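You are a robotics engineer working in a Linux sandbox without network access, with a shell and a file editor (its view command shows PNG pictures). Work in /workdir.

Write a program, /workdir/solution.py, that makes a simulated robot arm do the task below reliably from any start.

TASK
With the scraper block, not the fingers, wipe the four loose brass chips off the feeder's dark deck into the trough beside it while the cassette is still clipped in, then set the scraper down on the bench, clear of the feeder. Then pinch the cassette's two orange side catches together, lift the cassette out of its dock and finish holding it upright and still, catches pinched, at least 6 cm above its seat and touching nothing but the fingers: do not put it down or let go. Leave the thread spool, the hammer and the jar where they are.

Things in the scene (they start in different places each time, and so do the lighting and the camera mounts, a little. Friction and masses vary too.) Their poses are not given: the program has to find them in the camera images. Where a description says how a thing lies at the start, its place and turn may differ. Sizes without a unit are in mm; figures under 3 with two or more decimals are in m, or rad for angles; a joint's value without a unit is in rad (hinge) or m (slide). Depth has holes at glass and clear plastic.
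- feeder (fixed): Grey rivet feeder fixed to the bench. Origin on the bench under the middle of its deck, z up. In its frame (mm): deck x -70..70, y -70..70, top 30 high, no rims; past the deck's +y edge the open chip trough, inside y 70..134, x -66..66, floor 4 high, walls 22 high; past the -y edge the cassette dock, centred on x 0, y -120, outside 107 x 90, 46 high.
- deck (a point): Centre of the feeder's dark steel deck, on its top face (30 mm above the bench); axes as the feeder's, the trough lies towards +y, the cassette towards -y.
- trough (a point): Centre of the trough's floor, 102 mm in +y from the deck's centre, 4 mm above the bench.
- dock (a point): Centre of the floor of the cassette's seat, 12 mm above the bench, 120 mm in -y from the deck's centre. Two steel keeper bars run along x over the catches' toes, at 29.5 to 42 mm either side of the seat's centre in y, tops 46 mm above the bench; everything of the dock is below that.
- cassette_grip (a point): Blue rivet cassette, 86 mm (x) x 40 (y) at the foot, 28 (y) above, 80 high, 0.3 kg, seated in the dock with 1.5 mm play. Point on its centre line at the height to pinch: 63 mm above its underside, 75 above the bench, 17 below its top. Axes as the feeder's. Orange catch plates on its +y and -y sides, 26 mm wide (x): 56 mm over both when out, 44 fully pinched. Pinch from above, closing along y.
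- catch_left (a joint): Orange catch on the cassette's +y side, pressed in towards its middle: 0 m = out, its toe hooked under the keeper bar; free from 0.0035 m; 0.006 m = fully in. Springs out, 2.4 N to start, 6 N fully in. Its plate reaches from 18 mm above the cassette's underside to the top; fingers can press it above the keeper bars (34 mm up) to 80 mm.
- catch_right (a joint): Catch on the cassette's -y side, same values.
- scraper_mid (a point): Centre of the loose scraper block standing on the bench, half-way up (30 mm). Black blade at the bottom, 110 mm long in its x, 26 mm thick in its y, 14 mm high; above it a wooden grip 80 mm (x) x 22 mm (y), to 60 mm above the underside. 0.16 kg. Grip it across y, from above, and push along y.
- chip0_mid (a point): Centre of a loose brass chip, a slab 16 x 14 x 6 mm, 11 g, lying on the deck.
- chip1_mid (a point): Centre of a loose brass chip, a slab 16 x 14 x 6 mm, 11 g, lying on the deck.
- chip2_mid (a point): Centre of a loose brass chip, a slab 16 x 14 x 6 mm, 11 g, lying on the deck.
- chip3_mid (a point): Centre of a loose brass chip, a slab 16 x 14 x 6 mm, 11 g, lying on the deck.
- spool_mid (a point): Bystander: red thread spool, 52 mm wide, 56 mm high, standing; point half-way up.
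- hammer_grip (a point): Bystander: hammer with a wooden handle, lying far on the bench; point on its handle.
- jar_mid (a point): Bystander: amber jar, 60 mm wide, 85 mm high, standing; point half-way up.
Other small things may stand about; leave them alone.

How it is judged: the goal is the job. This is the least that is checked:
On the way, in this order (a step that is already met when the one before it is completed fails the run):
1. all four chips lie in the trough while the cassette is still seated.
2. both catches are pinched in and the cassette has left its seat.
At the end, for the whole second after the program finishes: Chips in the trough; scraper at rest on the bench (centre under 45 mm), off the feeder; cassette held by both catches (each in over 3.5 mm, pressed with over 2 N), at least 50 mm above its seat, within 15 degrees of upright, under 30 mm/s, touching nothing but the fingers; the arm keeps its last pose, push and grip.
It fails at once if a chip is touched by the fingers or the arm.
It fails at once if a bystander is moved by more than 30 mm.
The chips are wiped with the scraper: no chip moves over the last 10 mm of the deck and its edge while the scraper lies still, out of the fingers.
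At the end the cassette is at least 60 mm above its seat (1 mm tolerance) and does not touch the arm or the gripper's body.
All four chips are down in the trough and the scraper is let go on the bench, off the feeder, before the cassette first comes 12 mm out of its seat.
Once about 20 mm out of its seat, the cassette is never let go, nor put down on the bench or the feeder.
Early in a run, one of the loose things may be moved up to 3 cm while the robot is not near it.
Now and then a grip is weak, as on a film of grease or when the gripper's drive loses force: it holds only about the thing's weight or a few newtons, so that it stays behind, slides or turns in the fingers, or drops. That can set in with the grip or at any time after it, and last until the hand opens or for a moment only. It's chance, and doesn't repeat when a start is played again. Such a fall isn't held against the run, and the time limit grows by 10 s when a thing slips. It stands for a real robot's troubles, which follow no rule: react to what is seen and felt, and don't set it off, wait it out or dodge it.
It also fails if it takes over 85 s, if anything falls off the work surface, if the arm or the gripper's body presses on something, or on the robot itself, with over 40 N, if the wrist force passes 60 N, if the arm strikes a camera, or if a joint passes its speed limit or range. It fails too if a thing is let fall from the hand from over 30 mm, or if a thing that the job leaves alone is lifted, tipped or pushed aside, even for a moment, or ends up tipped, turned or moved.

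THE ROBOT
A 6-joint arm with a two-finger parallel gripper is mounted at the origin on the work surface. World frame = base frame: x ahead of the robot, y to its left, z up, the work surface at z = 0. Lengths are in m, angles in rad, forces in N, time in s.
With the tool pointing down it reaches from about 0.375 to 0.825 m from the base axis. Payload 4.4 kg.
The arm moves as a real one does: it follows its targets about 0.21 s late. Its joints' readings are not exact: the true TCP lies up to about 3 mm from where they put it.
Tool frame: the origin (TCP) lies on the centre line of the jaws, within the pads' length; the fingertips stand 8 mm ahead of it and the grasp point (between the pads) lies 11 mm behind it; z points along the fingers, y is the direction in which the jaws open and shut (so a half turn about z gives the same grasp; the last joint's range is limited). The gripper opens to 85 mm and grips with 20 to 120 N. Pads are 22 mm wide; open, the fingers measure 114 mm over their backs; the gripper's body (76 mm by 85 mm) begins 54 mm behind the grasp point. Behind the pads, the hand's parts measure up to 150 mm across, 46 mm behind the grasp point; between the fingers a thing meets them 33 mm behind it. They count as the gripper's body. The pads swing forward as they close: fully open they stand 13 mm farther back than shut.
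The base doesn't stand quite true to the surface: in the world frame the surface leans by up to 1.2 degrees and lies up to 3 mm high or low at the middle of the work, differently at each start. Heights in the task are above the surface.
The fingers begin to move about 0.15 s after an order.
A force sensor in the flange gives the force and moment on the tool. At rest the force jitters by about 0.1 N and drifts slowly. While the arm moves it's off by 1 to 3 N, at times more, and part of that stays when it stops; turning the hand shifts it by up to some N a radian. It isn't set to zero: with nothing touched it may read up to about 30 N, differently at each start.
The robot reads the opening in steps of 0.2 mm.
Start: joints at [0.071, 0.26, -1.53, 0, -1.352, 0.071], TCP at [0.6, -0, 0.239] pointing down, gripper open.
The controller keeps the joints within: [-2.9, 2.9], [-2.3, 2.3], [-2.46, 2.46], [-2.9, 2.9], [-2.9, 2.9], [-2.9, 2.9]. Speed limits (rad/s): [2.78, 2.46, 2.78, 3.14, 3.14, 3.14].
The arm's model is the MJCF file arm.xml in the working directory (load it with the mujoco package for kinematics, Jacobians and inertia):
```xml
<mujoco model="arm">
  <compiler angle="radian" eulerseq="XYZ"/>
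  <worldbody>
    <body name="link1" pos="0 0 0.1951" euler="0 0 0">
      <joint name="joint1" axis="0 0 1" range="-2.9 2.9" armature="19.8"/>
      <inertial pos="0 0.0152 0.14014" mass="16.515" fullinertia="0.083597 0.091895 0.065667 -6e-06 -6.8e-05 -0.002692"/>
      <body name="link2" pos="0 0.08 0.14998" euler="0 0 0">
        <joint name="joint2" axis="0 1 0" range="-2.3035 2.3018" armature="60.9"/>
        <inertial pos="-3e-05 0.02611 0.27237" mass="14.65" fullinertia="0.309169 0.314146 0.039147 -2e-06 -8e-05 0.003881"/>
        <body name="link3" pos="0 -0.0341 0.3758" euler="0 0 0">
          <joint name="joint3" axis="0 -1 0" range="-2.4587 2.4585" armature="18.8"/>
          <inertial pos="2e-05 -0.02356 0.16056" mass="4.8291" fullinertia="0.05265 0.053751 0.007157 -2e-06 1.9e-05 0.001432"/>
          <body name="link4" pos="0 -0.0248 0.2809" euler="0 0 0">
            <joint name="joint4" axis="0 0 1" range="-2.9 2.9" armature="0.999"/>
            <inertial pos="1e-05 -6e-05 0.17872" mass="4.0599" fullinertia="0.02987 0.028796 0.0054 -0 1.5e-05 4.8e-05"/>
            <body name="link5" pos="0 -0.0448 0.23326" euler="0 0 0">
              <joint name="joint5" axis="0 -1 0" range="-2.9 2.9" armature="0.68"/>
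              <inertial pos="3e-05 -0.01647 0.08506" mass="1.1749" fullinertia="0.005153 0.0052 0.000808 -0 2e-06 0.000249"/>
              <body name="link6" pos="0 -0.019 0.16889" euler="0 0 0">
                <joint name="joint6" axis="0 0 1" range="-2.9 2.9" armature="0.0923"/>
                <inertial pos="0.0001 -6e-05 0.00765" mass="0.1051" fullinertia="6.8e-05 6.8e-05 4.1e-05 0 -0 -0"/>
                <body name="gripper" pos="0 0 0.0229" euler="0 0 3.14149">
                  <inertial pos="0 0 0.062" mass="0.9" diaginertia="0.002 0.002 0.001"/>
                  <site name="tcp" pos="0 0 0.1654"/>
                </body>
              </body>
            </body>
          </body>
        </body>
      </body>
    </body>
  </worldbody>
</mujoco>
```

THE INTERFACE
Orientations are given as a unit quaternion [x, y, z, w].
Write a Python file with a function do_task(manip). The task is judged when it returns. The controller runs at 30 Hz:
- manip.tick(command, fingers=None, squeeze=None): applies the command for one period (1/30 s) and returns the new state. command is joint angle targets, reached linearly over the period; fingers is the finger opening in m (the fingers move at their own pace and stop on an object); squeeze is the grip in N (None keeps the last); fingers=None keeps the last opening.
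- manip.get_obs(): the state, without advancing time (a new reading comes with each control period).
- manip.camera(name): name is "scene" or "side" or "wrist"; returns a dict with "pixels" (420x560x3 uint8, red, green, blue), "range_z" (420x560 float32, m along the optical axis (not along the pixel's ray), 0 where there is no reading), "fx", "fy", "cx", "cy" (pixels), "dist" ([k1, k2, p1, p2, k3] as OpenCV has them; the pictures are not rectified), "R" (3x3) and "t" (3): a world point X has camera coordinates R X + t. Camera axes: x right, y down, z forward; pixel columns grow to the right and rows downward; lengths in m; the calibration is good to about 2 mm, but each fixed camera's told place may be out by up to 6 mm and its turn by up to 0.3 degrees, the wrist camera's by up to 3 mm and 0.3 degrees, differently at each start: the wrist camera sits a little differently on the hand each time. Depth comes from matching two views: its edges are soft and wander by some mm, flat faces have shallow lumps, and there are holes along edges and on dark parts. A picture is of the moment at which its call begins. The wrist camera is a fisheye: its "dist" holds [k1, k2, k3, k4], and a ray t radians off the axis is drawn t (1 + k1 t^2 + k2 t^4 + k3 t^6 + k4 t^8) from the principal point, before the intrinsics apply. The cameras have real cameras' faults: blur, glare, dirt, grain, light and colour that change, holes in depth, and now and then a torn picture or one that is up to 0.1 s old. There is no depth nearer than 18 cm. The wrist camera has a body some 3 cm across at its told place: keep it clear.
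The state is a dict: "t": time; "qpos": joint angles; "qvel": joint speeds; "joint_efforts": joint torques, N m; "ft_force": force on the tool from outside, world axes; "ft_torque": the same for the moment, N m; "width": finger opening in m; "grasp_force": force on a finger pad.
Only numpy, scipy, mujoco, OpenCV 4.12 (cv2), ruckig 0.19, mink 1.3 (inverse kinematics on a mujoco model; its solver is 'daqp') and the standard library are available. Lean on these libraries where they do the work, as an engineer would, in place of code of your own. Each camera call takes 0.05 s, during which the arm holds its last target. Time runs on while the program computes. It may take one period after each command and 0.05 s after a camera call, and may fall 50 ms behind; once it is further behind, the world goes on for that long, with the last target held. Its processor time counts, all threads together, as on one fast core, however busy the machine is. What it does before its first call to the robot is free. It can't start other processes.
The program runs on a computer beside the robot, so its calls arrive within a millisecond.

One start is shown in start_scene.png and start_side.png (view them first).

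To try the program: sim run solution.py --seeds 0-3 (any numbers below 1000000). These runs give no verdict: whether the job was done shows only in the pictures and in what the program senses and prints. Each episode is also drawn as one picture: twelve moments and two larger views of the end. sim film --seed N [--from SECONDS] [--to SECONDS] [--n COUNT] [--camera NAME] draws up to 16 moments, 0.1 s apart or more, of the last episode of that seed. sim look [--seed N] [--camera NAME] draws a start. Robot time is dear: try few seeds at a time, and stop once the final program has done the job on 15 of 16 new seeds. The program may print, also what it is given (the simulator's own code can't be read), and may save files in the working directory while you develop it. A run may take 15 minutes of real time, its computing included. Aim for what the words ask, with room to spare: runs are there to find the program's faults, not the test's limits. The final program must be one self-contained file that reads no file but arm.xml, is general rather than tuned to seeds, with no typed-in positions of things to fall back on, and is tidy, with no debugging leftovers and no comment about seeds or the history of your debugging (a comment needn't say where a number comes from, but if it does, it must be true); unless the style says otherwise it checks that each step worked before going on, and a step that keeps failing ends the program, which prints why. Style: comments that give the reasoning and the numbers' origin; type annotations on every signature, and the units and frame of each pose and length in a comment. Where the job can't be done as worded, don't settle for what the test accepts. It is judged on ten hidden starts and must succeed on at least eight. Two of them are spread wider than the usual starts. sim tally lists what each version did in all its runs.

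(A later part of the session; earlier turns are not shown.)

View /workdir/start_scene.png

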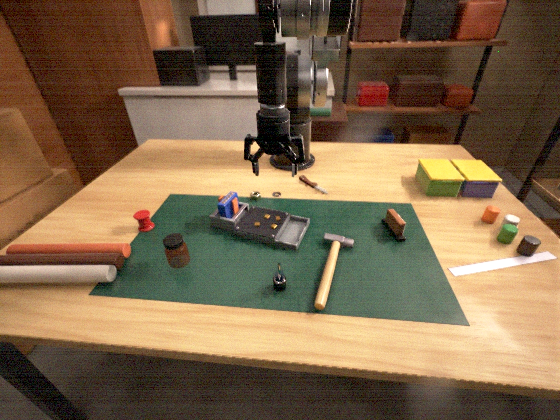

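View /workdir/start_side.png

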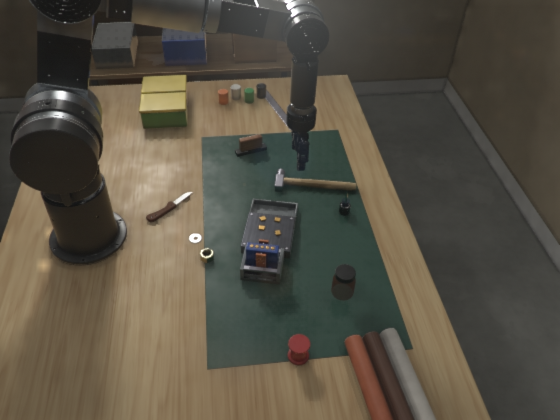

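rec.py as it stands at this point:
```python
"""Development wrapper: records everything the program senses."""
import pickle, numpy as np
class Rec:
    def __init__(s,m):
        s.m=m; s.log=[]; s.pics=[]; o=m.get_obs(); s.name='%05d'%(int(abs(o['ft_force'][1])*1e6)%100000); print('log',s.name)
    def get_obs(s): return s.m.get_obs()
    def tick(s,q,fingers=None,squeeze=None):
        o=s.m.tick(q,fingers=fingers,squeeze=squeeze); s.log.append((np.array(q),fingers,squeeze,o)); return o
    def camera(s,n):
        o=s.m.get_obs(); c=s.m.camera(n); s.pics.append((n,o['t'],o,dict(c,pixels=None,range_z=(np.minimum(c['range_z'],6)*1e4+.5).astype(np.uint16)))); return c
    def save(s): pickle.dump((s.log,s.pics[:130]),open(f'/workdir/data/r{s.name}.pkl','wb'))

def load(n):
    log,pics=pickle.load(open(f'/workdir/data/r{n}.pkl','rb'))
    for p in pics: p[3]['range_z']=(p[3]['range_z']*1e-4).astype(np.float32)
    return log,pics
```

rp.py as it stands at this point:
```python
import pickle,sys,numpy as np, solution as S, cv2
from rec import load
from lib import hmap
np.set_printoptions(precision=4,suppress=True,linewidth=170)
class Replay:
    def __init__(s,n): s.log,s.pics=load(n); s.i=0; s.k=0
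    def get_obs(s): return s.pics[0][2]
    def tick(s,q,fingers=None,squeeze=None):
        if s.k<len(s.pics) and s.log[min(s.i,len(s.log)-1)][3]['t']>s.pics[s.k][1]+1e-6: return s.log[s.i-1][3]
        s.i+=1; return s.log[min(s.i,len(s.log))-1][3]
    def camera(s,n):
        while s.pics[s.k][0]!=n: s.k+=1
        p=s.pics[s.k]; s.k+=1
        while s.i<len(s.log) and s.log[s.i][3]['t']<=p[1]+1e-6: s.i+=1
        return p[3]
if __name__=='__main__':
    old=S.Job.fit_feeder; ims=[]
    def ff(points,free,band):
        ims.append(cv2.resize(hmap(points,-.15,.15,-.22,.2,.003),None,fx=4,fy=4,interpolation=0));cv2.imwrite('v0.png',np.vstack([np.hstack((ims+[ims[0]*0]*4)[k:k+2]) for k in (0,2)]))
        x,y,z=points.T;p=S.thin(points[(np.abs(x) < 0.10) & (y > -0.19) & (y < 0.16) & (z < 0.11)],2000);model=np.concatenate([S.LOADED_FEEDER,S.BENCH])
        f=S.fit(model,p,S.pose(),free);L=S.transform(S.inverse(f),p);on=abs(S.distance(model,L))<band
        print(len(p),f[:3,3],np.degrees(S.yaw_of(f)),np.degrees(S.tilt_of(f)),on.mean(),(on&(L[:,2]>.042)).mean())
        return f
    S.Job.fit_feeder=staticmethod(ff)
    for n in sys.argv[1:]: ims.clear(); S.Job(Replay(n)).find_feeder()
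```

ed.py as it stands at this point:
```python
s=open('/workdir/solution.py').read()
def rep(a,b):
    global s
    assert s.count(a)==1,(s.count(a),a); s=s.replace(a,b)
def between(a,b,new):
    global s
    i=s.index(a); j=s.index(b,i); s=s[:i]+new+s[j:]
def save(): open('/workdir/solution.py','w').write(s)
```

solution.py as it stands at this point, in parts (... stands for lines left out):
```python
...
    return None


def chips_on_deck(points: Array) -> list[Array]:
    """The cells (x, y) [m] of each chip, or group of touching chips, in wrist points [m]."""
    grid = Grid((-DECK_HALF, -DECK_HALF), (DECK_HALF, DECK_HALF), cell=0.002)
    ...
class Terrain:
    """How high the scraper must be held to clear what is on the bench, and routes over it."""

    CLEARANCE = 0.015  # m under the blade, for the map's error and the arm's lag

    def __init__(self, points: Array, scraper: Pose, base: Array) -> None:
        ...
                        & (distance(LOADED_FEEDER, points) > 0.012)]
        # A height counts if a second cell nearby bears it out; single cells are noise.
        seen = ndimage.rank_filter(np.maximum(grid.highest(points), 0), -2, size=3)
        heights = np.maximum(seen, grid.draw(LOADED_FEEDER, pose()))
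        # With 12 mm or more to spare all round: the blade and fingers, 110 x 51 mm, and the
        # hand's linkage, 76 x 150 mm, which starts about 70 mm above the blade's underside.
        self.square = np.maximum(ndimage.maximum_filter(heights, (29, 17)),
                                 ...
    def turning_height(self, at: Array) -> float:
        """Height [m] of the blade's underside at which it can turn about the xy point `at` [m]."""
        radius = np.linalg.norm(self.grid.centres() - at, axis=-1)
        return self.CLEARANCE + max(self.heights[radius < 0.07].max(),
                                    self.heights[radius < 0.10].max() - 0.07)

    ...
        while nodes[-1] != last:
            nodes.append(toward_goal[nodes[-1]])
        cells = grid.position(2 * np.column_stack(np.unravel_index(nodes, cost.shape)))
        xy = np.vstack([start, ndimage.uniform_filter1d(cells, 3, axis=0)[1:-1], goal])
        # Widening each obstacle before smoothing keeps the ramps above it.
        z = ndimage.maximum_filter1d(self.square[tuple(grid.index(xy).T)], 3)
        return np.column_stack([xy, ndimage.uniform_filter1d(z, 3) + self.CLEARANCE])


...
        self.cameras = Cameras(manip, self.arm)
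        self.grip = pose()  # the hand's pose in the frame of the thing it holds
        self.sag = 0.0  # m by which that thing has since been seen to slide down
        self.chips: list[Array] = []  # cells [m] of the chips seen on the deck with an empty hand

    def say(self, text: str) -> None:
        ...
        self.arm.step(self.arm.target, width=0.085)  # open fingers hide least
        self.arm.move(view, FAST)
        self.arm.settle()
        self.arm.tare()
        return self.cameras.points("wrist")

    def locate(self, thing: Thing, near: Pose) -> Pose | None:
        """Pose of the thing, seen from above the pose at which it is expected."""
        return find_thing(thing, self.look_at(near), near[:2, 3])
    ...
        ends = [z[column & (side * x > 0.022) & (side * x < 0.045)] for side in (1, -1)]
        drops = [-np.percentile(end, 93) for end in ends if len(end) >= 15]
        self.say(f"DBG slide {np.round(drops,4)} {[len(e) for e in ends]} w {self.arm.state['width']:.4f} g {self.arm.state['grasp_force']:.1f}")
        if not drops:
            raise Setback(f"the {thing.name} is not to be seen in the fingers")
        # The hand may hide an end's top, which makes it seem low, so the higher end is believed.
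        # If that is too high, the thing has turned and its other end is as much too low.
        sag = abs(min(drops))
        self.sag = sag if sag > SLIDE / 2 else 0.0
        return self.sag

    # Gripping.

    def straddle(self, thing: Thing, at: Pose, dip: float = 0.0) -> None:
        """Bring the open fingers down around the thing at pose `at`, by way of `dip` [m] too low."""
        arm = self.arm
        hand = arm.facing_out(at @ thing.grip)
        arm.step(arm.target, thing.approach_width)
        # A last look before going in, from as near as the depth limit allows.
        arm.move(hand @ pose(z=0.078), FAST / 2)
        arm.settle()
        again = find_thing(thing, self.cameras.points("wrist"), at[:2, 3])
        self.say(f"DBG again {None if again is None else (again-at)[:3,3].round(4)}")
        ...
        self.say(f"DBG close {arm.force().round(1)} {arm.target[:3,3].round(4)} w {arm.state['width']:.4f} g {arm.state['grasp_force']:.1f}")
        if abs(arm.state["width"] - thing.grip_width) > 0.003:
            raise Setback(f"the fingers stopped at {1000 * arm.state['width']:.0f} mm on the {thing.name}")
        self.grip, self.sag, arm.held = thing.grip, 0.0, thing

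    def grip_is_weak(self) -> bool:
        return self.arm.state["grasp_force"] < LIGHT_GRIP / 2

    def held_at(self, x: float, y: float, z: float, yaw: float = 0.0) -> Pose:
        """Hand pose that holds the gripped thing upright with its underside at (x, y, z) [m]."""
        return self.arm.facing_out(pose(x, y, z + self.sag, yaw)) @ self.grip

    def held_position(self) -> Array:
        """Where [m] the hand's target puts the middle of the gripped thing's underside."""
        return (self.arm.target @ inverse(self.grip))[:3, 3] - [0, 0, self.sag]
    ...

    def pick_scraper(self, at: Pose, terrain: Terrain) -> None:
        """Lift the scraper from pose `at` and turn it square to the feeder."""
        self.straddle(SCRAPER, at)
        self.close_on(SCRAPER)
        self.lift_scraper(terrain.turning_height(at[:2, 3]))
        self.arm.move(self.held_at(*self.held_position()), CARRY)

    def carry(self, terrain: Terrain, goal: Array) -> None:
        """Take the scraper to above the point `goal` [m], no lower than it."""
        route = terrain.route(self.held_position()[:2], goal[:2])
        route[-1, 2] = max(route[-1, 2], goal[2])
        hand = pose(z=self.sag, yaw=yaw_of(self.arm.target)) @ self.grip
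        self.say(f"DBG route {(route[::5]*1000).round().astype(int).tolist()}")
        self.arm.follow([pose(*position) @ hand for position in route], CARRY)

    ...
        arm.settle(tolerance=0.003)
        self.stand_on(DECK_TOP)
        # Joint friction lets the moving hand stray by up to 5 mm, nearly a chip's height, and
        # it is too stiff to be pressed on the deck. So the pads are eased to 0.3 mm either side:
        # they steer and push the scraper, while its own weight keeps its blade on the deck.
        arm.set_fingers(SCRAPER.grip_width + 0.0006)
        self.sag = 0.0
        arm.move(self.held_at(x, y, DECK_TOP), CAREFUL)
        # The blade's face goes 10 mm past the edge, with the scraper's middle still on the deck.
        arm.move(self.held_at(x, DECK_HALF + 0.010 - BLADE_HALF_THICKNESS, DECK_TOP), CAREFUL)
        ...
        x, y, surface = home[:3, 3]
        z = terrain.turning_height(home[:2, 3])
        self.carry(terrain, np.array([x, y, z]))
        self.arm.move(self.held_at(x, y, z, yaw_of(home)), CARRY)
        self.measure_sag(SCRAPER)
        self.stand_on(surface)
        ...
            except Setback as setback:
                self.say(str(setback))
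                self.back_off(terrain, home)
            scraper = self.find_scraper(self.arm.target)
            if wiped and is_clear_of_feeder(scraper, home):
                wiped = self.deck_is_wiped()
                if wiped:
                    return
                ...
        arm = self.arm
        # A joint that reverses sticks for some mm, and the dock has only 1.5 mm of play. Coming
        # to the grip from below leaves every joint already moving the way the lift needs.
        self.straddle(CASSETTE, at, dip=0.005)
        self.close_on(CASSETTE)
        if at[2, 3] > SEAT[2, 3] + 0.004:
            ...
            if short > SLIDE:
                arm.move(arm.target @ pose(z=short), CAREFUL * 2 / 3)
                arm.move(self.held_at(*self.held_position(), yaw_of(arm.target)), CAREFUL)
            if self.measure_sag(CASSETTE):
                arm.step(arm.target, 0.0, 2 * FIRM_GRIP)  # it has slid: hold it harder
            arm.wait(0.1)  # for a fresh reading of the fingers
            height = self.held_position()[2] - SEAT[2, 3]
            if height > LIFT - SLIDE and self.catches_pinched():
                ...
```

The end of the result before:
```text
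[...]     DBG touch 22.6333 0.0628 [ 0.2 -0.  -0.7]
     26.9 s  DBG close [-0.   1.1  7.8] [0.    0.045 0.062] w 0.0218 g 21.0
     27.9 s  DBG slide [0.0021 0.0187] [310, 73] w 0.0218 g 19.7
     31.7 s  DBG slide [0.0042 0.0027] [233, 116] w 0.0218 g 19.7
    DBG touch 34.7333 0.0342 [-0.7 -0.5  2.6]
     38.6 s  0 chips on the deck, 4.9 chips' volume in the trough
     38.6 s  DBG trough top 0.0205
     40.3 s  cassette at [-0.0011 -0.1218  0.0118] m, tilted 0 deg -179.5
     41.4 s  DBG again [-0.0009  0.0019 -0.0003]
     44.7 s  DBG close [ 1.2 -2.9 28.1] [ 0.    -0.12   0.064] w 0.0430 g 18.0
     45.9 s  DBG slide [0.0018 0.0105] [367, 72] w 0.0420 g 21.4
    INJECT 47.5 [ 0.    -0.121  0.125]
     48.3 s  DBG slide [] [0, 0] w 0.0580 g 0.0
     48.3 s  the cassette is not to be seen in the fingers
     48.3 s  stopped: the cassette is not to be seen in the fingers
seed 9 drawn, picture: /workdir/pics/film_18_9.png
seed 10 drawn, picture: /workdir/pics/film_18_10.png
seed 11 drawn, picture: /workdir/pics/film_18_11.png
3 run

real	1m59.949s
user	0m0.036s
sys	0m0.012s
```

```bash
cd /workdir; cat > an.py <<'E'
import numpy as np,solution as S,cv2,mujoco,sys
from rec import load
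from rp import Replay
M=mujoco.MjModel.from_xml_path('arm.xml');D=mujoco.MjData(M)
def fk(q): D.qpos[:]=q;mujoco.mj_kinematics(M,D);return D.site_xpos[0]*1000
from scipy.signal import lfilter
ims=[]
for n in sys.argv[1:]:
    log,pics=load(n)
    t=np.array([l[3]['t'] for l in log]);c=np.array([fk(l[0]) for l in log]);p=np.array([fk(l[3]['qpos']) for l in log]);g=np.array([l[3]['grasp_force'] for l in log]);w=np.array([l[3]['width'] for l in log]);F=np.array([l[3]['ft_force'] for l in log])
    tt=np.arange(t[0],t[-1],.002);ref=[]
    for j in range(3):
        u=np.interp(tt-.048,t,c[:,j]);u0=u[0];u=u-u0
        for T in(.121,.042):a=np.exp(-.002/T);u=lfilter([1-a],[1,-a],u)
        ref.append(np.interp(t,tt,u+u0))
    e=p-np.array(ref).T;car=(g>10)&(w<.024);fl=(w>.0223)&(w<.0232)&(g<10)
    print(n,'carry z err',e[car,2].min().round(1),e[car,2].max().round(1),'xy',np.linalg.norm(e[car,:2],axis=1).max().round(1),'| float z',e[fl,2].min().round(1),e[fl,2].max().round(1),'g',np.percentile(g[fl],[50,90]).round(1),'F',np.ptp(F[fl][6:-2],axis=0).round(1))
    j=S.Job(Replay(n));j.say=lambda s:0;j.find_feeder()
    P=j.cameras.fixed_points(1,.14);T=S.Terrain(P,S.pose(5,5),S.inverse(j.arm.frame)[:2,3])
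    im=cv2.applyColorMap(np.clip(T.heights/.09*255,0,255).astype(np.uint8),cv2.COLORMAP_TURBO)
    unk=~np.isfinite(S.ndimage.maximum_filter(T.grid.highest(P),3));im[unk]=255
    i,k=T.grid.index(np.zeros(2));im=np.pad(im,((100,100),(130,130),(0,0)))[i+100-50:i+100+80,k:k+260]
    ims.append(cv2.resize(im[::-1,::-1],None,fx=3,fy=3,interpolation=0))
cv2.imwrite('v0.png',np.vstack([np.hstack(ims[k:k+2]) for k in range(0,len(ims),2)]))
E
python an.py 77845 34998 47766 46047 62361 04186
```

View /workdir/v0.png

```text
77845 carry z err -6.1 4.7 xy 6.6 | float z -2.6 0.7 g [0.2 0.2] F [1.9 4.  2. ]
34998 carry z err -5.4 4.0 xy 6.6 | float z -3.3 0.6 g [0.2 0.3] F [1.8 3.1 2.8]
47766 carry z err -6.0 5.7 xy 7.3 | float z -3.2 1.2 g [0.2 0.3] F [2.2 4.  2.5]
46047 carry z err -6.9 4.0 xy 8.5 | float z -3.3 0.6 g [0.2 0.3] F [2.4 3.3 3. ]
62361 carry z err -12.5 12.4 xy 8.2 | float z -3.6 1.2 g [0.2 0.2] F [2.4 3.7 2.7]
04186 carry z err -7.3 5.6 xy 6.7 | float z -2.8 1.8 g [0.2 0.3] F [2.8 3.1 2.3]
```

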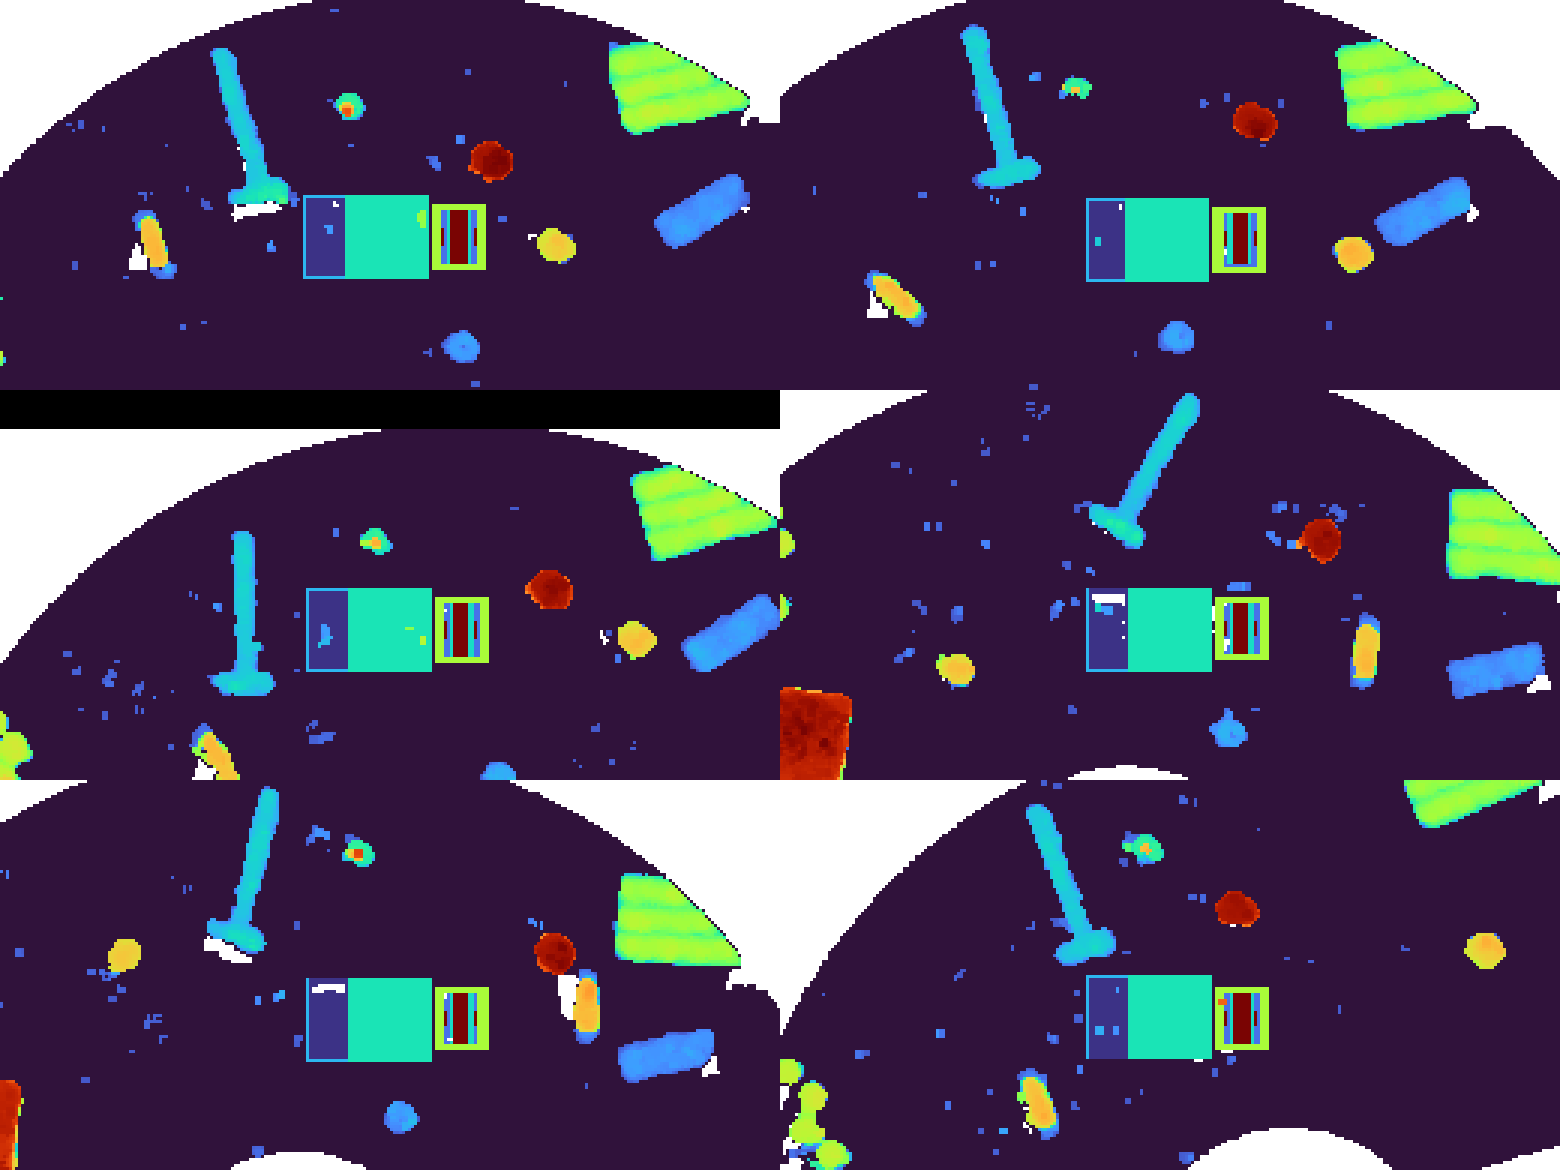

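```bash
cd /workdir; python - <<'E'
from ed import *
rep("CLEARANCE = 0.015  # m under the blade, for the map's error and the arm's lag","CLEARANCE = 0.025  # m under the blade: 7 mm that the moving hand dips, 9 mm too low to map, and spare")
rep('''        heights = np.maximum(seen, grid.draw(LOADED_FEEDER, pose()))
''','''        # These cameras place things to about 5 mm, so they are widened by that.
        heights = np.maximum(ndimage.maximum_filter(seen, 3), grid.draw(LOADED_FEEDER, pose()))
''')
rep("With 12 mm or more to spare all round","With 14 mm or more to spare all round")
rep("radius < 0.07].max()","radius < 0.072].max()")
rep('''        xy = np.vstack([start, ndimage.uniform_filter1d(cells, 3, axis=0)[1:-1], goal])
''','''        xy = np.vstack([start, ndimage.uniform_filter1d(cells, 5, axis=0, mode="nearest")[2:-2], goal])
''')
rep("tuple(grid.index(xy).T)], 3)","tuple(grid.index(xy).T)], 5)")
rep("uniform_filter1d(z, 3)","uniform_filter1d(z, 5)")
# lost detection
rep('''        if not drops:
            raise Setback(f"the {thing.name} is not to be seen in the fingers")
''','''        if not drops:
            if self.arm.state["grasp_force"] > 2.0:
                return self.sag  # hidden, but still felt
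            self.arm.held = None
            raise Setback(f"the {thing.name} is neither seen nor felt in the fingers")
''')
rep('''            if self.measure_sag(CASSETTE):
                arm.step(arm.target, 0.0, 2 * FIRM_GRIP)  # it has slid: hold it harder
''','''            if self.measure_sag(CASSETTE) or not self.catches_pinched():
                arm.step(arm.target, 0.0, 2 * FIRM_GRIP)  # the grip is giving way: hold harder
''')
rep('''So the pads are eased to 0.3 mm either side:
        # they steer and push the scraper, while its own weight keeps its blade on the deck.
        arm.set_fingers(SCRAPER.grip_width + 0.0006)
        self.sag = 0.0
''','''So the pads are eased by just under 1 mm:
        # they steer and push the scraper, while its own weight keeps its blade on the deck.
        arm.set_fingers(max(arm.state["width"], SCRAPER.grip_width) + 0.0007)
        self.grip, self.sag = SCRAPER.grip, 0.0
''')
# grip height
rep('''    def straddle(self, thing: Thing, at: Pose, dip: float = 0.0) -> None:
        """Bring the open fingers down around the thing at pose `at`, by way of `dip` [m] too low."""
        arm = self.arm
        hand = arm.facing_out(at @ thing.grip)
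''','''    def straddle(self, thing: Thing, at: Pose, dip: float = 0.0) -> None:
        """Bring the open fingers down to `self.grip` on the thing at pose `at`.

        They first go `dip` [m] too low and come back up.
        """
        arm = self.arm
        hand = arm.facing_out(at @ self.grip)
''')
rep("arm.move(hand @ pose(z=0.078), FAST / 2)","arm.move(arm.facing_out(at @ pose(z=thing.height + 0.05)), FAST / 2)")
rep("self.grip, self.sag, arm.held = thing.grip, 0.0, thing","self.sag, arm.held = 0.0, thing")
rep("        self.straddle(SCRAPER, at)\n","        self.grip = scraper_grip(at, self.view)\n        self.straddle(SCRAPER, at)\n")
rep("        self.straddle(CASSETTE, at,","        self.grip = CASSETTE.grip\n        self.straddle(CASSETTE, at,")
rep('''        self.arm.tare()
        return self.cameras.points("wrist")
''','''        self.arm.tare()
        self.view = self.cameras.points("wrist")
        return self.view
''')
rep("        self.chips: list[Array]","        self.view = np.empty((0, 3))  # m, the wrist points of the latest look from above\n        self.chips: list[Array]")
rep('''def chips_on_deck''','''def scraper_grip(at: Pose, points: Array) -> Pose:
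    """Hand pose in the scraper's frame, high enough for the wrist points [m] beside its pose `at`.

    After a slip it may stand in the trough or against a chip, which the fingers must not touch.
    """
    x, y, z = transform(inverse(at), points).T
    # Under the open fingers, and clear of the scraper's own soft edges.
    under = np.sort(z[(np.abs(x) < 0.018) & (np.abs(y) > 0.017) & (np.abs(y) < 0.045) & (z < 0.07)])
    highest = under[-25] if len(under) >= 25 else 0.0  # fewer points than that are strays
    z = max(SCRAPER.grip[2, 3], highest + 0.008 + 0.008)  # the tips lead the TCP by 8 mm; 8 to spare
    if z > SCRAPER.height - 0.004:  # less than 12 mm of pad on it
        raise Failure("there is no room for the fingers beside the scraper")
    return pose(z=z)


def chips_on_deck''')
# fixed heading
between("    def held_at(","    def held_position",'''    def held_at(self, x: float, y: float, z: float, yaw: float | None = None) -> Pose:
        """Hand pose that holds the gripped thing upright with its underside at (x, y, z) [m].

        The hand's heading is `yaw` [rad], or else square to the feeder.
        """
        if yaw is None:
            yaw = yaw_of(self.arm.facing_out(pose()))
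        return pose(x, y, z + self.sag, yaw) @ self.grip

''')
rep('''        hand = pose(z=self.sag, yaw=yaw_of(self.arm.target)) @ self.grip
''','''        hand = self.held_at(0, 0, 0)
''')
rep("self.held_at(x, y, z, yaw_of(home))","self.held_at(x, y, z, yaw_of(self.arm.facing_out(home)))")
rep('''        self.lift_scraper(terrain.turning_height(at[:2, 3]))
''','''        self.lift_scraper(terrain.turning_height(at[:2, 3]))
''')
rep('''            scraper = self.find_scraper(self.arm.target)
''','''            scraper = self.find_scraper(self.arm.target)
            self.say(f"DBG vs home {(inverse(home)@scraper)[:3,3].round(4)}")
''')
save()
E
sed -n '/^class Job/,$p' solution.py
```

```text
class Job:
    def __init__(self, manip: Any) -> None:
        self.arm = Arm(manip)
        self.cameras = Cameras(manip, self.arm)
        self.grip = pose()  # the hand's pose in the frame of the thing it holds
        self.sag = 0.0  # m by which that thing has since been seen to slide down
        self.view = np.empty((0, 3))  # m, the wrist points of the latest look from above
        self.chips: list[Array] = []  # cells [m] of the chips seen on the deck with an empty hand

    def say(self, text: str) -> None:
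        print(f"{self.arm.state['t']:5.1f} s  {text}")

    # Looking.

    def rise(self) -> None:
        if self.arm.target[2, 3] < VIEW_HEIGHT - 0.005:
            self.arm.move_to_height(VIEW_HEIGHT, FAST / 2)

    def look_at(self, place: Pose) -> Array:
        """Wrist points [m] from above `place`, with the empty hand turned as it is."""
        self.rise()
        view = self.arm.facing_out(pose(*place[:2, 3], VIEW_HEIGHT, yaw_of(place)))
        self.arm.step(self.arm.target, width=0.085)  # open fingers hide least
        self.arm.move(view, FAST)
        self.arm.settle()
        self.arm.tare()
        self.view = self.cameras.points("wrist")
        return self.view

    def locate(self, thing: Thing, near: Pose) -> Pose | None:
        """Pose of the thing, seen from above the pose at which it is expected."""
        return find_thing(thing, self.look_at(near), near[:2, 3])

    def find_feeder(self) -> None:
        """Make the feeder's frame the working frame, and align all three cameras with it."""
        arm, cameras = self.arm, self.cameras
        # The fixed cameras each see the bench a little differently; level them alike.
        benches = [bench_under(cameras.points(name, 1)) for name in FIXED_CAMERAS]
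        for name, bench in zip(FIXED_CAMERAS, benches):
            cameras.correct(name, bench, benches[0])
        arm.set_frame(benches[0])
        rough = best_match(LOADED_FEEDER, cameras.fixed_points(1, ceiling=0.12), 2 * np.pi, 0.008)
        arm.set_frame(arm.frame @ rough)

        # Between two views half a turn apart the wrist camera's mounting error changes sign,
        # so their mean is free of it. The first is 0.35 rad off the last joint's zero, which
        # keeps the second within its range of 2.9 rad.
        view = arm.facing_out(pose(y=-0.025, z=VIEW_HEIGHT))
        world = arm.frame @ view
        twist = wrap(yaw_of(world) - np.arctan2(world[1, 3], world[0, 3]))
        view = view @ pose(yaw=np.copysign(max(0.35 - abs(twist), 0), twist))
        seen = []
        for hand in (view, view @ pose(yaw=np.pi)):
            arm.move(hand, FAST)
            arm.settle()
            seen.append(arm.frame @ self.fit_feeder(cameras.points("wrist"), free=6, band=0.003))
        feeder = pose_from(Rotation.from_matrix([view[:3, :3] for view in seen]).mean(),
                           np.mean([view[:3, 3] for view in seen], axis=0))
        cameras.correct("wrist", seen[1], feeder)
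        # A fixed camera sees the bench's height and lean best, so only its xy is fitted.
        bench = arm.frame @ pose(*(inverse(arm.frame) @ feeder)[:2, 3], yaw=yaw_of(inverse(arm.frame) @ feeder))
        arm.set_frame(feeder)
        for name in FIXED_CAMERAS:
            cameras.correct(name, bench, feeder)
            shift = self.fit_feeder(cameras.points(name, 1), free=2, band=0.006)
            cameras.correct(name, feeder @ shift, feeder)
        self.say(f"feeder at {feeder[:3, 3].round(3)} m, turned {np.degrees(yaw_of(feeder)):.0f} deg")

    @staticmethod
    def fit_feeder(points: Array, free: int, band: float) -> Pose:
        """The feeder's pose from points [m] in a frame near its own; most must be within `band` [m]."""
        x, y, z = points.T
        nearby = (np.abs(x) < 0.10) & (y > -0.19) & (y < 0.16) & (z > -0.02) & (z < 0.11)
        points = thin(points[nearby], 2000)
        model = np.concatenate([LOADED_FEEDER, BENCH])
        if len(points) > 500:
            found = fit(model, points, pose(), free)
            local = transform(inverse(found), points)
            on_surface = np.abs(distance(model, local)) < band
            # The deck is square: only the dock and the cassette vouch for the heading.
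            tall = local[:, 2] > DECK_TOP + 0.012
            if on_surface.mean() > 0.75 and np.sum(on_surface & tall) > 0.03 * len(points):
                return found
        raise Failure("nothing in view has the feeder's shape")

    def find_scraper(self, near: Pose | None) -> Pose:
        """The scraper's pose, looked for first at `near` and then all over the bench."""
        found = None if near is None else self.locate(SCRAPER, near)
        if found is not None:
            return found
        points = self.cameras.fixed_points(1, ceiling=0.12)
        points = points[~((np.abs(points[:, 0]) < 0.06) & (np.abs(points[:, 1] - SEAT[1, 3]) < 0.05))]
        for _ in range(ATTEMPTS):
            rough = best_match(SCRAPER.boxes, points, np.pi, 0.005)
            found = self.locate(SCRAPER, rough)
            if found is not None:
                return found
            points = points[np.linalg.norm(points[:, :2] - rough[:2, 3], axis=1) > 0.05]
        raise Failure("the scraper is nowhere to be seen")

    def measure_sag(self, thing: Thing) -> float:
        """See how far [m] the held thing's lower end hangs below where the grip put it.

        The thing is too near for the wrist camera's depth, so the fixed cameras are asked.
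        """
        self.arm.settle()
        top = self.arm.hand() @ inverse(self.grip) @ pose(z=thing.height)
        points = self.cameras.fixed_points(2, ceiling=top[2, 3] + 0.03)
        x, y, z = transform(inverse(top), points).T
        # Each end of its top shows beside the 22 mm wide fingers, for as long as it is in them.
        column = (np.abs(y) < 0.018) & (z > -0.045) & (z < 0.012)
        ends = [z[column & (side * x > 0.022) & (side * x < 0.045)] for side in (1, -1)]
        drops = [-np.percentile(end, 93) for end in ends if len(end) >= 15]
        self.say(f"DBG slide {np.round(drops,4)} {[len(e) for e in ends]} w {self.arm.state['width']:.4f} g {self.arm.state['grasp_force']:.1f}")
        if not drops:
            if self.arm.state["grasp_force"] > 2.0:
                return self.sag  # hidden, but still felt
            self.arm.held = None
            raise Setback(f"the {thing.name} is neither seen nor felt in the fingers")
        # The hand may hide an end's top, which makes it seem low, so the higher end is believed.
        # If that is too high, the thing has turned and its other end is as much too low.
        sag = abs(min(drops))
        self.sag = sag if sag > SLIDE / 2 else 0.0
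        return self.sag

    # Gripping.

    def straddle(self, thing: Thing, at: Pose, dip: float = 0.0) -> None:
        """Bring the open fingers down to `self.grip` on the thing at pose `at`.

        They first go `dip` [m] too low and come back up.
        """
        arm = self.arm
        hand = arm.facing_out(at @ self.grip)
        arm.step(arm.target, thing.approach_width)
        # A last look before going in, from as near as the depth limit allows.
        arm.move(arm.facing_out(at @ pose(z=thing.height + 0.05)), FAST / 2)
        arm.settle()
        again = find_thing(thing, self.cameras.points("wrist"), at[:2, 3])
        self.say(f"DBG again {None if again is None else (again-at)[:3,3].round(4)}")
        if again is not None and np.linalg.norm((again - at) @ thing.grip[:, 3]) > 0.008:
            raise Setback(f"the {thing.name} has moved")
        arm.move(hand @ pose(z=-dip), CAREFUL)
        arm.settle(tolerance=0.0015)
        if dip:
            arm.move(hand, CAREFUL / 2)
            arm.settle(tolerance=0.0012)
        arm.tare()

    def close_on(self, thing: Thing) -> None:
        """Grip the thing between the fingers lightly, and check the opening it leaves."""
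        arm = self.arm
        arm.set_fingers(0.0, LIGHT_GRIP)
        # If it cannot give way sideways the hand must, at 0.4 mm/s per N, until both pads bear alike.
        for _ in range(round(1.5 / PERIOD)):
            sideways = arm.force() @ arm.target[:3, 1]
            if abs(sideways) < 3.0:
                break
            arm.step(arm.target @ pose(y=np.clip(0.0004 * sideways, -FEEL, FEEL) * PERIOD))
        self.say(f"DBG close {arm.force().round(1)} {arm.target[:3,3].round(4)} w {arm.state['width']:.4f} g {arm.state['grasp_force']:.1f}")
        if abs(arm.state["width"] - thing.grip_width) > 0.003:
            raise Setback(f"the fingers stopped at {1000 * arm.state['width']:.0f} mm on the {thing.name}")
        self.sag, arm.held = 0.0, thing

    def grip_is_weak(self) -> bool:
        return self.arm.state["grasp_force"] < LIGHT_GRIP / 2

    def held_at(self, x: float, y: float, z: float, yaw: float | None = None) -> Pose:
        """Hand pose that holds the gripped thing upright with its underside at (x, y, z) [m].

        The hand's heading is `yaw` [rad], or else square to the feeder.
        """
        if yaw is None:
            yaw = yaw_of(self.arm.facing_out(pose()))
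        return pose(x, y, z + self.sag, yaw) @ self.grip

    def held_position(self) -> Array:
        """Where [m] the hand's target puts the middle of the gripped thing's underside."""
        return (self.arm.target @ inverse(self.grip))[:3, 3] - [0, 0, self.sag]

    # The scraper.

    def stand_on(self, surface: float) -> None:
        """Lower the scraper onto the surface at height `surface` [m], ready to be let go."""
        gap = self.held_position()[2] - surface
        start = min(gap, 0.007)  # from there on by feel, in case it hangs lower than it seemed
        self.arm.move(pose(z=start - gap) @ self.arm.target, CAREFUL * 2 / 3)
        self.arm.wait(0.3)
        # The wrist camera gives a surface's height to well within 1 mm, and even a slow touch
        # makes 25 N. So it stops 1 mm short, unless a slide has left the blade's height unsure.
        self.arm.touch_down(max(start, 0) + (0.005 if self.sag else -0.001))

    def lift_scraper(self, height: float) -> None:
        """Lift the freshly gripped scraper to `height` [m] and see that it came along."""
        surface = self.held_position()[2]
        self.arm.move(pose(z=max(height - surface, 0.018)) @ self.arm.target, CAREFUL)
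        if self.measure_sag(SCRAPER) > SLIDE or self.grip_is_weak():
            self.stand_on(surface)
            self.arm.release(SCRAPER)
            raise Setback("the grip on the scraper did not hold")

    def pick_scraper(self, at: Pose, terrain: Terrain) -> None:
        """Lift the scraper from pose `at` and turn it square to the feeder."""
        self.grip = scraper_grip(at, self.view)
        self.straddle(SCRAPER, at)
        self.close_on(SCRAPER)
        self.lift_scraper(terrain.turning_height(at[:2, 3]))
        self.arm.move(self.held_at(*self.held_position()), CARRY)

    def carry(self, terrain: Terrain, goal: Array) -> None:
        """Take the scraper to above the point `goal` [m], no lower than it."""
        route = terrain.route(self.held_position()[:2], goal[:2])
        route[-1, 2] = max(route[-1, 2], goal[2])
        hand = self.held_at(0, 0, 0)
        self.say(f"DBG route {(route[::5]*1000).round().astype(int).tolist()}")
        self.arm.follow([pose(*position) @ hand for position in route], CARRY)

    def hover(self, y: float) -> Array:
        """Wrist points [m] with the blade hovering over the deck at y [m]."""
        self.arm.move(self.held_at(0, y, HOVER), CARRY)
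        self.arm.settle()
        return self.cameras.points("wrist")

    def stroke(self, chips: list[Array]) -> None:
        """Land the blade behind the chips (cells [m]) and push them over the deck's edge."""
        arm = self.arm
        cells = np.concatenate(chips)
        # The blade is 110 mm long. Chips spread wider than 90 mm are left for the next stroke.
        x = min((cells[:, 0].min() + cells[:, 0].max()) / 2, cells[:, 0].min() + 0.045)
        rearmost = cells[np.abs(cells[:, 0] - x) < 0.062, 1].min()
        # 10 mm behind the chips if there is room, but with the blade 3 mm short of the dock.
        y = max(rearmost - 0.010 - BLADE_HALF_THICKNESS, -0.059)
        if y + BLADE_HALF_THICKNESS > rearmost - 0.001:
            raise Failure("a chip lies too near the dock for the blade to get behind it")
        arm.move(self.held_at(x, y, HOVER), CARRY)
        arm.settle(tolerance=0.003)
        self.stand_on(DECK_TOP)
        # Joint friction lets the moving hand stray by up to 5 mm, nearly a chip's height, and
        # it is too stiff to be pressed on the deck. So the pads are eased by just under 1 mm:
        # they steer and push the scraper, while its own weight keeps its blade on the deck.
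        arm.set_fingers(max(arm.state["width"], SCRAPER.grip_width) + 0.0007)
        self.grip, self.sag = SCRAPER.grip, 0.0
        arm.move(self.held_at(x, y, DECK_TOP), CAREFUL)
        # The blade's face goes 10 mm past the edge, with the scraper's middle still on the deck.
        arm.move(self.held_at(x, DECK_HALF + 0.010 - BLADE_HALF_THICKNESS, DECK_TOP), CAREFUL)
        arm.settle(tolerance=0.002)
        self.chips = []
        # Back from the edge before lifting, so that a scraper that slips stays on the deck.
        arm.move(self.held_at(0, HOVER_FRONT, DECK_TOP), CAREFUL)
        arm.settle(tolerance=0.002)
        arm.tare()
        self.close_on(SCRAPER)
        self.lift_scraper(HOVER)

    def wipe(self, terrain: Terrain) -> None:
        """Stroke until no chip shows on the deck."""
        self.carry(terrain, np.array([0, HOVER_FRONT, HOVER]))
        self.measure_sag(SCRAPER)
        points = self.hover(HOVER_FRONT)
        for _ in range(ATTEMPTS):
            # Chips may have moved since the empty hand saw them, and some may be hidden now.
            chips = self.chips + chips_on_deck(np.concatenate([points, self.hover(HOVER_REAR)]))
            self.say(f"DBG chips {[(c.mean(0).round(3).tolist(), len(c)*4) for c in chips]}")
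            if not chips:
                return
            self.stroke(chips)
            points = self.hover(HOVER_FRONT)
            if not chips_on_deck(points):
                return
        raise Failure("chips stay on the deck stroke after stroke")

    def put_back(self, terrain: Terrain, home: Pose) -> None:
        """Stand the scraper at the pose `home` on the bench and let go."""
        x, y, surface = home[:3, 3]
        z = terrain.turning_height(home[:2, 3])
        self.carry(terrain, np.array([x, y, z]))
        self.arm.move(self.held_at(x, y, z, yaw_of(self.arm.facing_out(home))), CARRY)
        self.measure_sag(SCRAPER)
        self.stand_on(surface)
        self.arm.release(SCRAPER)

    def back_off(self, terrain: Terrain, home: Pose) -> None:
        """After a setback, free the hand; a scraper still in it is taken `home`, not dropped."""
        arm = self.arm
        try:
            if arm.held:
                arm.tare()
                arm.move(pose(z=0.03) @ arm.target, CAREFUL)
                self.measure_sag(SCRAPER)
                arm.tare()
                self.put_back(terrain, home)
        except Setback as setback:
            self.say(str(setback))
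            if arm.held:
                raise
        if arm.state["width"] > SCRAPER.grip_width / 2:  # shut fingers may be lifted off as they are
            arm.release(SCRAPER)

    def deck_is_wiped(self) -> bool:
        """Look from above, with nothing in the hand, whether the chips are in the trough."""
        points = self.look_at(pose(y=0.07))
        self.chips = chips_on_deck(points)
        left, landed = len(self.chips), chips_in_trough(points)
        self.say(f"{left} chips on the deck, {landed:.1f} chips' volume in the trough")
        x,y,z=points.T; self.say(f"DBG trough top {np.percentile(z[(abs(x)<.06)&(y>.074)&(y<.128)],99.7):.4f}")
        return not left

    def clear_deck(self) -> None:
        """Get the chips into the trough and the scraper back on the bench."""
        self.chips = chips_on_deck(self.cameras.points("wrist"))
        scraper = home = self.find_scraper(None)
        wiped = False
        for _ in range(ATTEMPTS):
            self.say(f"scraper at {scraper[:3, 3].round(3)} m, tilted {np.degrees(tilt_of(scraper)):.0f} deg")
            if tilt_of(scraper) > np.radians(40):
                raise Failure("the scraper has fallen over")
            if is_clear_of_feeder(scraper, home) and tilt_of(scraper) == 0:
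                home = scraper
            terrain = Terrain(self.cameras.fixed_points(1, ceiling=0.14), scraper,
                              base=inverse(self.arm.frame)[:2, 3])
            try:
                self.pick_scraper(scraper, terrain)
                if not wiped:
                    self.wipe(terrain)
                    wiped = True
                self.put_back(terrain, home)
            except Setback as setback:
                self.say(str(setback))
                self.back_off(terrain, home)
            scraper = self.find_scraper(self.arm.target)
            self.say(f"DBG vs home {(inverse(home)@scraper)[:3,3].round(4)}")
            if wiped and is_clear_of_feeder(scraper, home):
                wiped = self.deck_is_wiped()
                if wiped:
                    return
                scraper = self.find_scraper(scraper)
        raise Failure("the scraper could not be brought through the wipe")

    # The cassette.

    def catches_pinched(self) -> bool:
        # With one catch fully in, 46.5 mm would leave the other at its limit of 3.5 mm.
        return self.arm.state["width"] < 0.046 and self.arm.state["grasp_force"] > 6.0

    def unclip(self, at: Pose) -> None:
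        """Pinch the cassette at pose `at`; if it is seated, see that it starts to come along."""
        arm = self.arm
        # A joint that reverses sticks for some mm, and the dock has only 1.5 mm of play. Coming
        # to the grip from below leaves every joint already moving the way the lift needs.
        self.grip = CASSETTE.grip
        self.straddle(CASSETTE, at, dip=0.005)
        self.close_on(CASSETTE)
        if at[2, 3] > SEAT[2, 3] + 0.004:
            return
        arm.move(arm.target @ pose(z=0.013), CAREFUL / 3)  # under 20 mm it may still be let go
        stayed = self.measure_sag(CASSETTE) > 0.013 / 2
        if stayed or self.grip_is_weak() or not self.catches_pinched():
            raise Setback("the cassette did not come along with its catches in")

    def hold_up(self) -> None:
        """Bring the pinched cassette to its final height, upright, and see that it stays."""
        arm = self.arm
        arm.step(arm.target, 0.0, FIRM_GRIP)  # only now: it would have pressed it into the seat
        for _ in range(ATTEMPTS):
            short = SEAT[2, 3] + LIFT - self.held_position()[2]
            if short > SLIDE:
                arm.move(arm.target @ pose(z=short), CAREFUL * 2 / 3)
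                arm.move(self.held_at(*self.held_position(), yaw_of(arm.target)), CAREFUL)
            if self.measure_sag(CASSETTE) or not self.catches_pinched():
                arm.step(arm.target, 0.0, 2 * FIRM_GRIP)  # the grip is giving way: hold harder
            arm.wait(0.1)  # for a fresh reading of the fingers
            height = self.held_position()[2] - SEAT[2, 3]
            if height > LIFT - SLIDE and self.catches_pinched():
                return self.say(f"holding the cassette {1000 * height:.0f} mm above its seat")
        raise Failure("the cassette does not stay put in the fingers")

    def lift_cassette(self) -> None:
        """Take the cassette out of its dock, starting afresh whenever it slips."""
        arm = self.arm
        for _ in range(ATTEMPTS):
            at = self.locate(CASSETTE, SEAT)
            if at is None or tilt_of(at) > np.radians(40):
                raise Failure("the cassette is not standing at its dock")
            self.say(f"cassette at {at[:3, 3].round(4)} m, tilted {np.degrees(tilt_of(at)):.0f} deg {np.degrees(yaw_of(at)):.1f}")
            if np.linalg.norm((at - SEAT)[:3, 3]) < 0.004 and tilt_of(at) == 0:
                at = SEAT  # known better than one view shows it, and in the middle of the play
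            try:
                self.unclip(at)
                return self.hold_up()
            except Setback as setback:
                self.say(str(setback))
                if arm.held:
                    risen = self.held_position()[2] - at[2, 3]
                    if risen > 0.018:  # too far out to be let go
                        raise
                    arm.touch_down(max(risen, 0.001))
                arm.release(CASSETTE)
        raise Failure("the cassette could not be lifted")


def is_clear_of_feeder(scraper: Pose, home: Pose) -> bool:
    """Whether the scraper is on the bench, at the pose `home` or 40 mm from the feeder."""
    blade = np.linspace([-0.055, 0, 0], [0.055, 0, 0], 12)
    outline = transform(scraper, np.concatenate([blade, blade + [0, 0, SCRAPER.height]]))
    on_bench = outline[:, 2].mean() < SCRAPER.height / 2 + 0.005
    at_home = np.linalg.norm(scraper[:2, 3] - home[:2, 3]) < 0.01
    return on_bench and (at_home or distance(FEEDER, outline).min() > 0.04 + BLADE_HALF_THICKNESS)


def do_task(manip: Any) -> None:
    job = Job(manip)
    try:
        job.find_feeder()
        job.clear_deck()
        job.lift_cassette()
    except (Failure, Setback) as reason:
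        job.say(f"stopped: {reason}")
```

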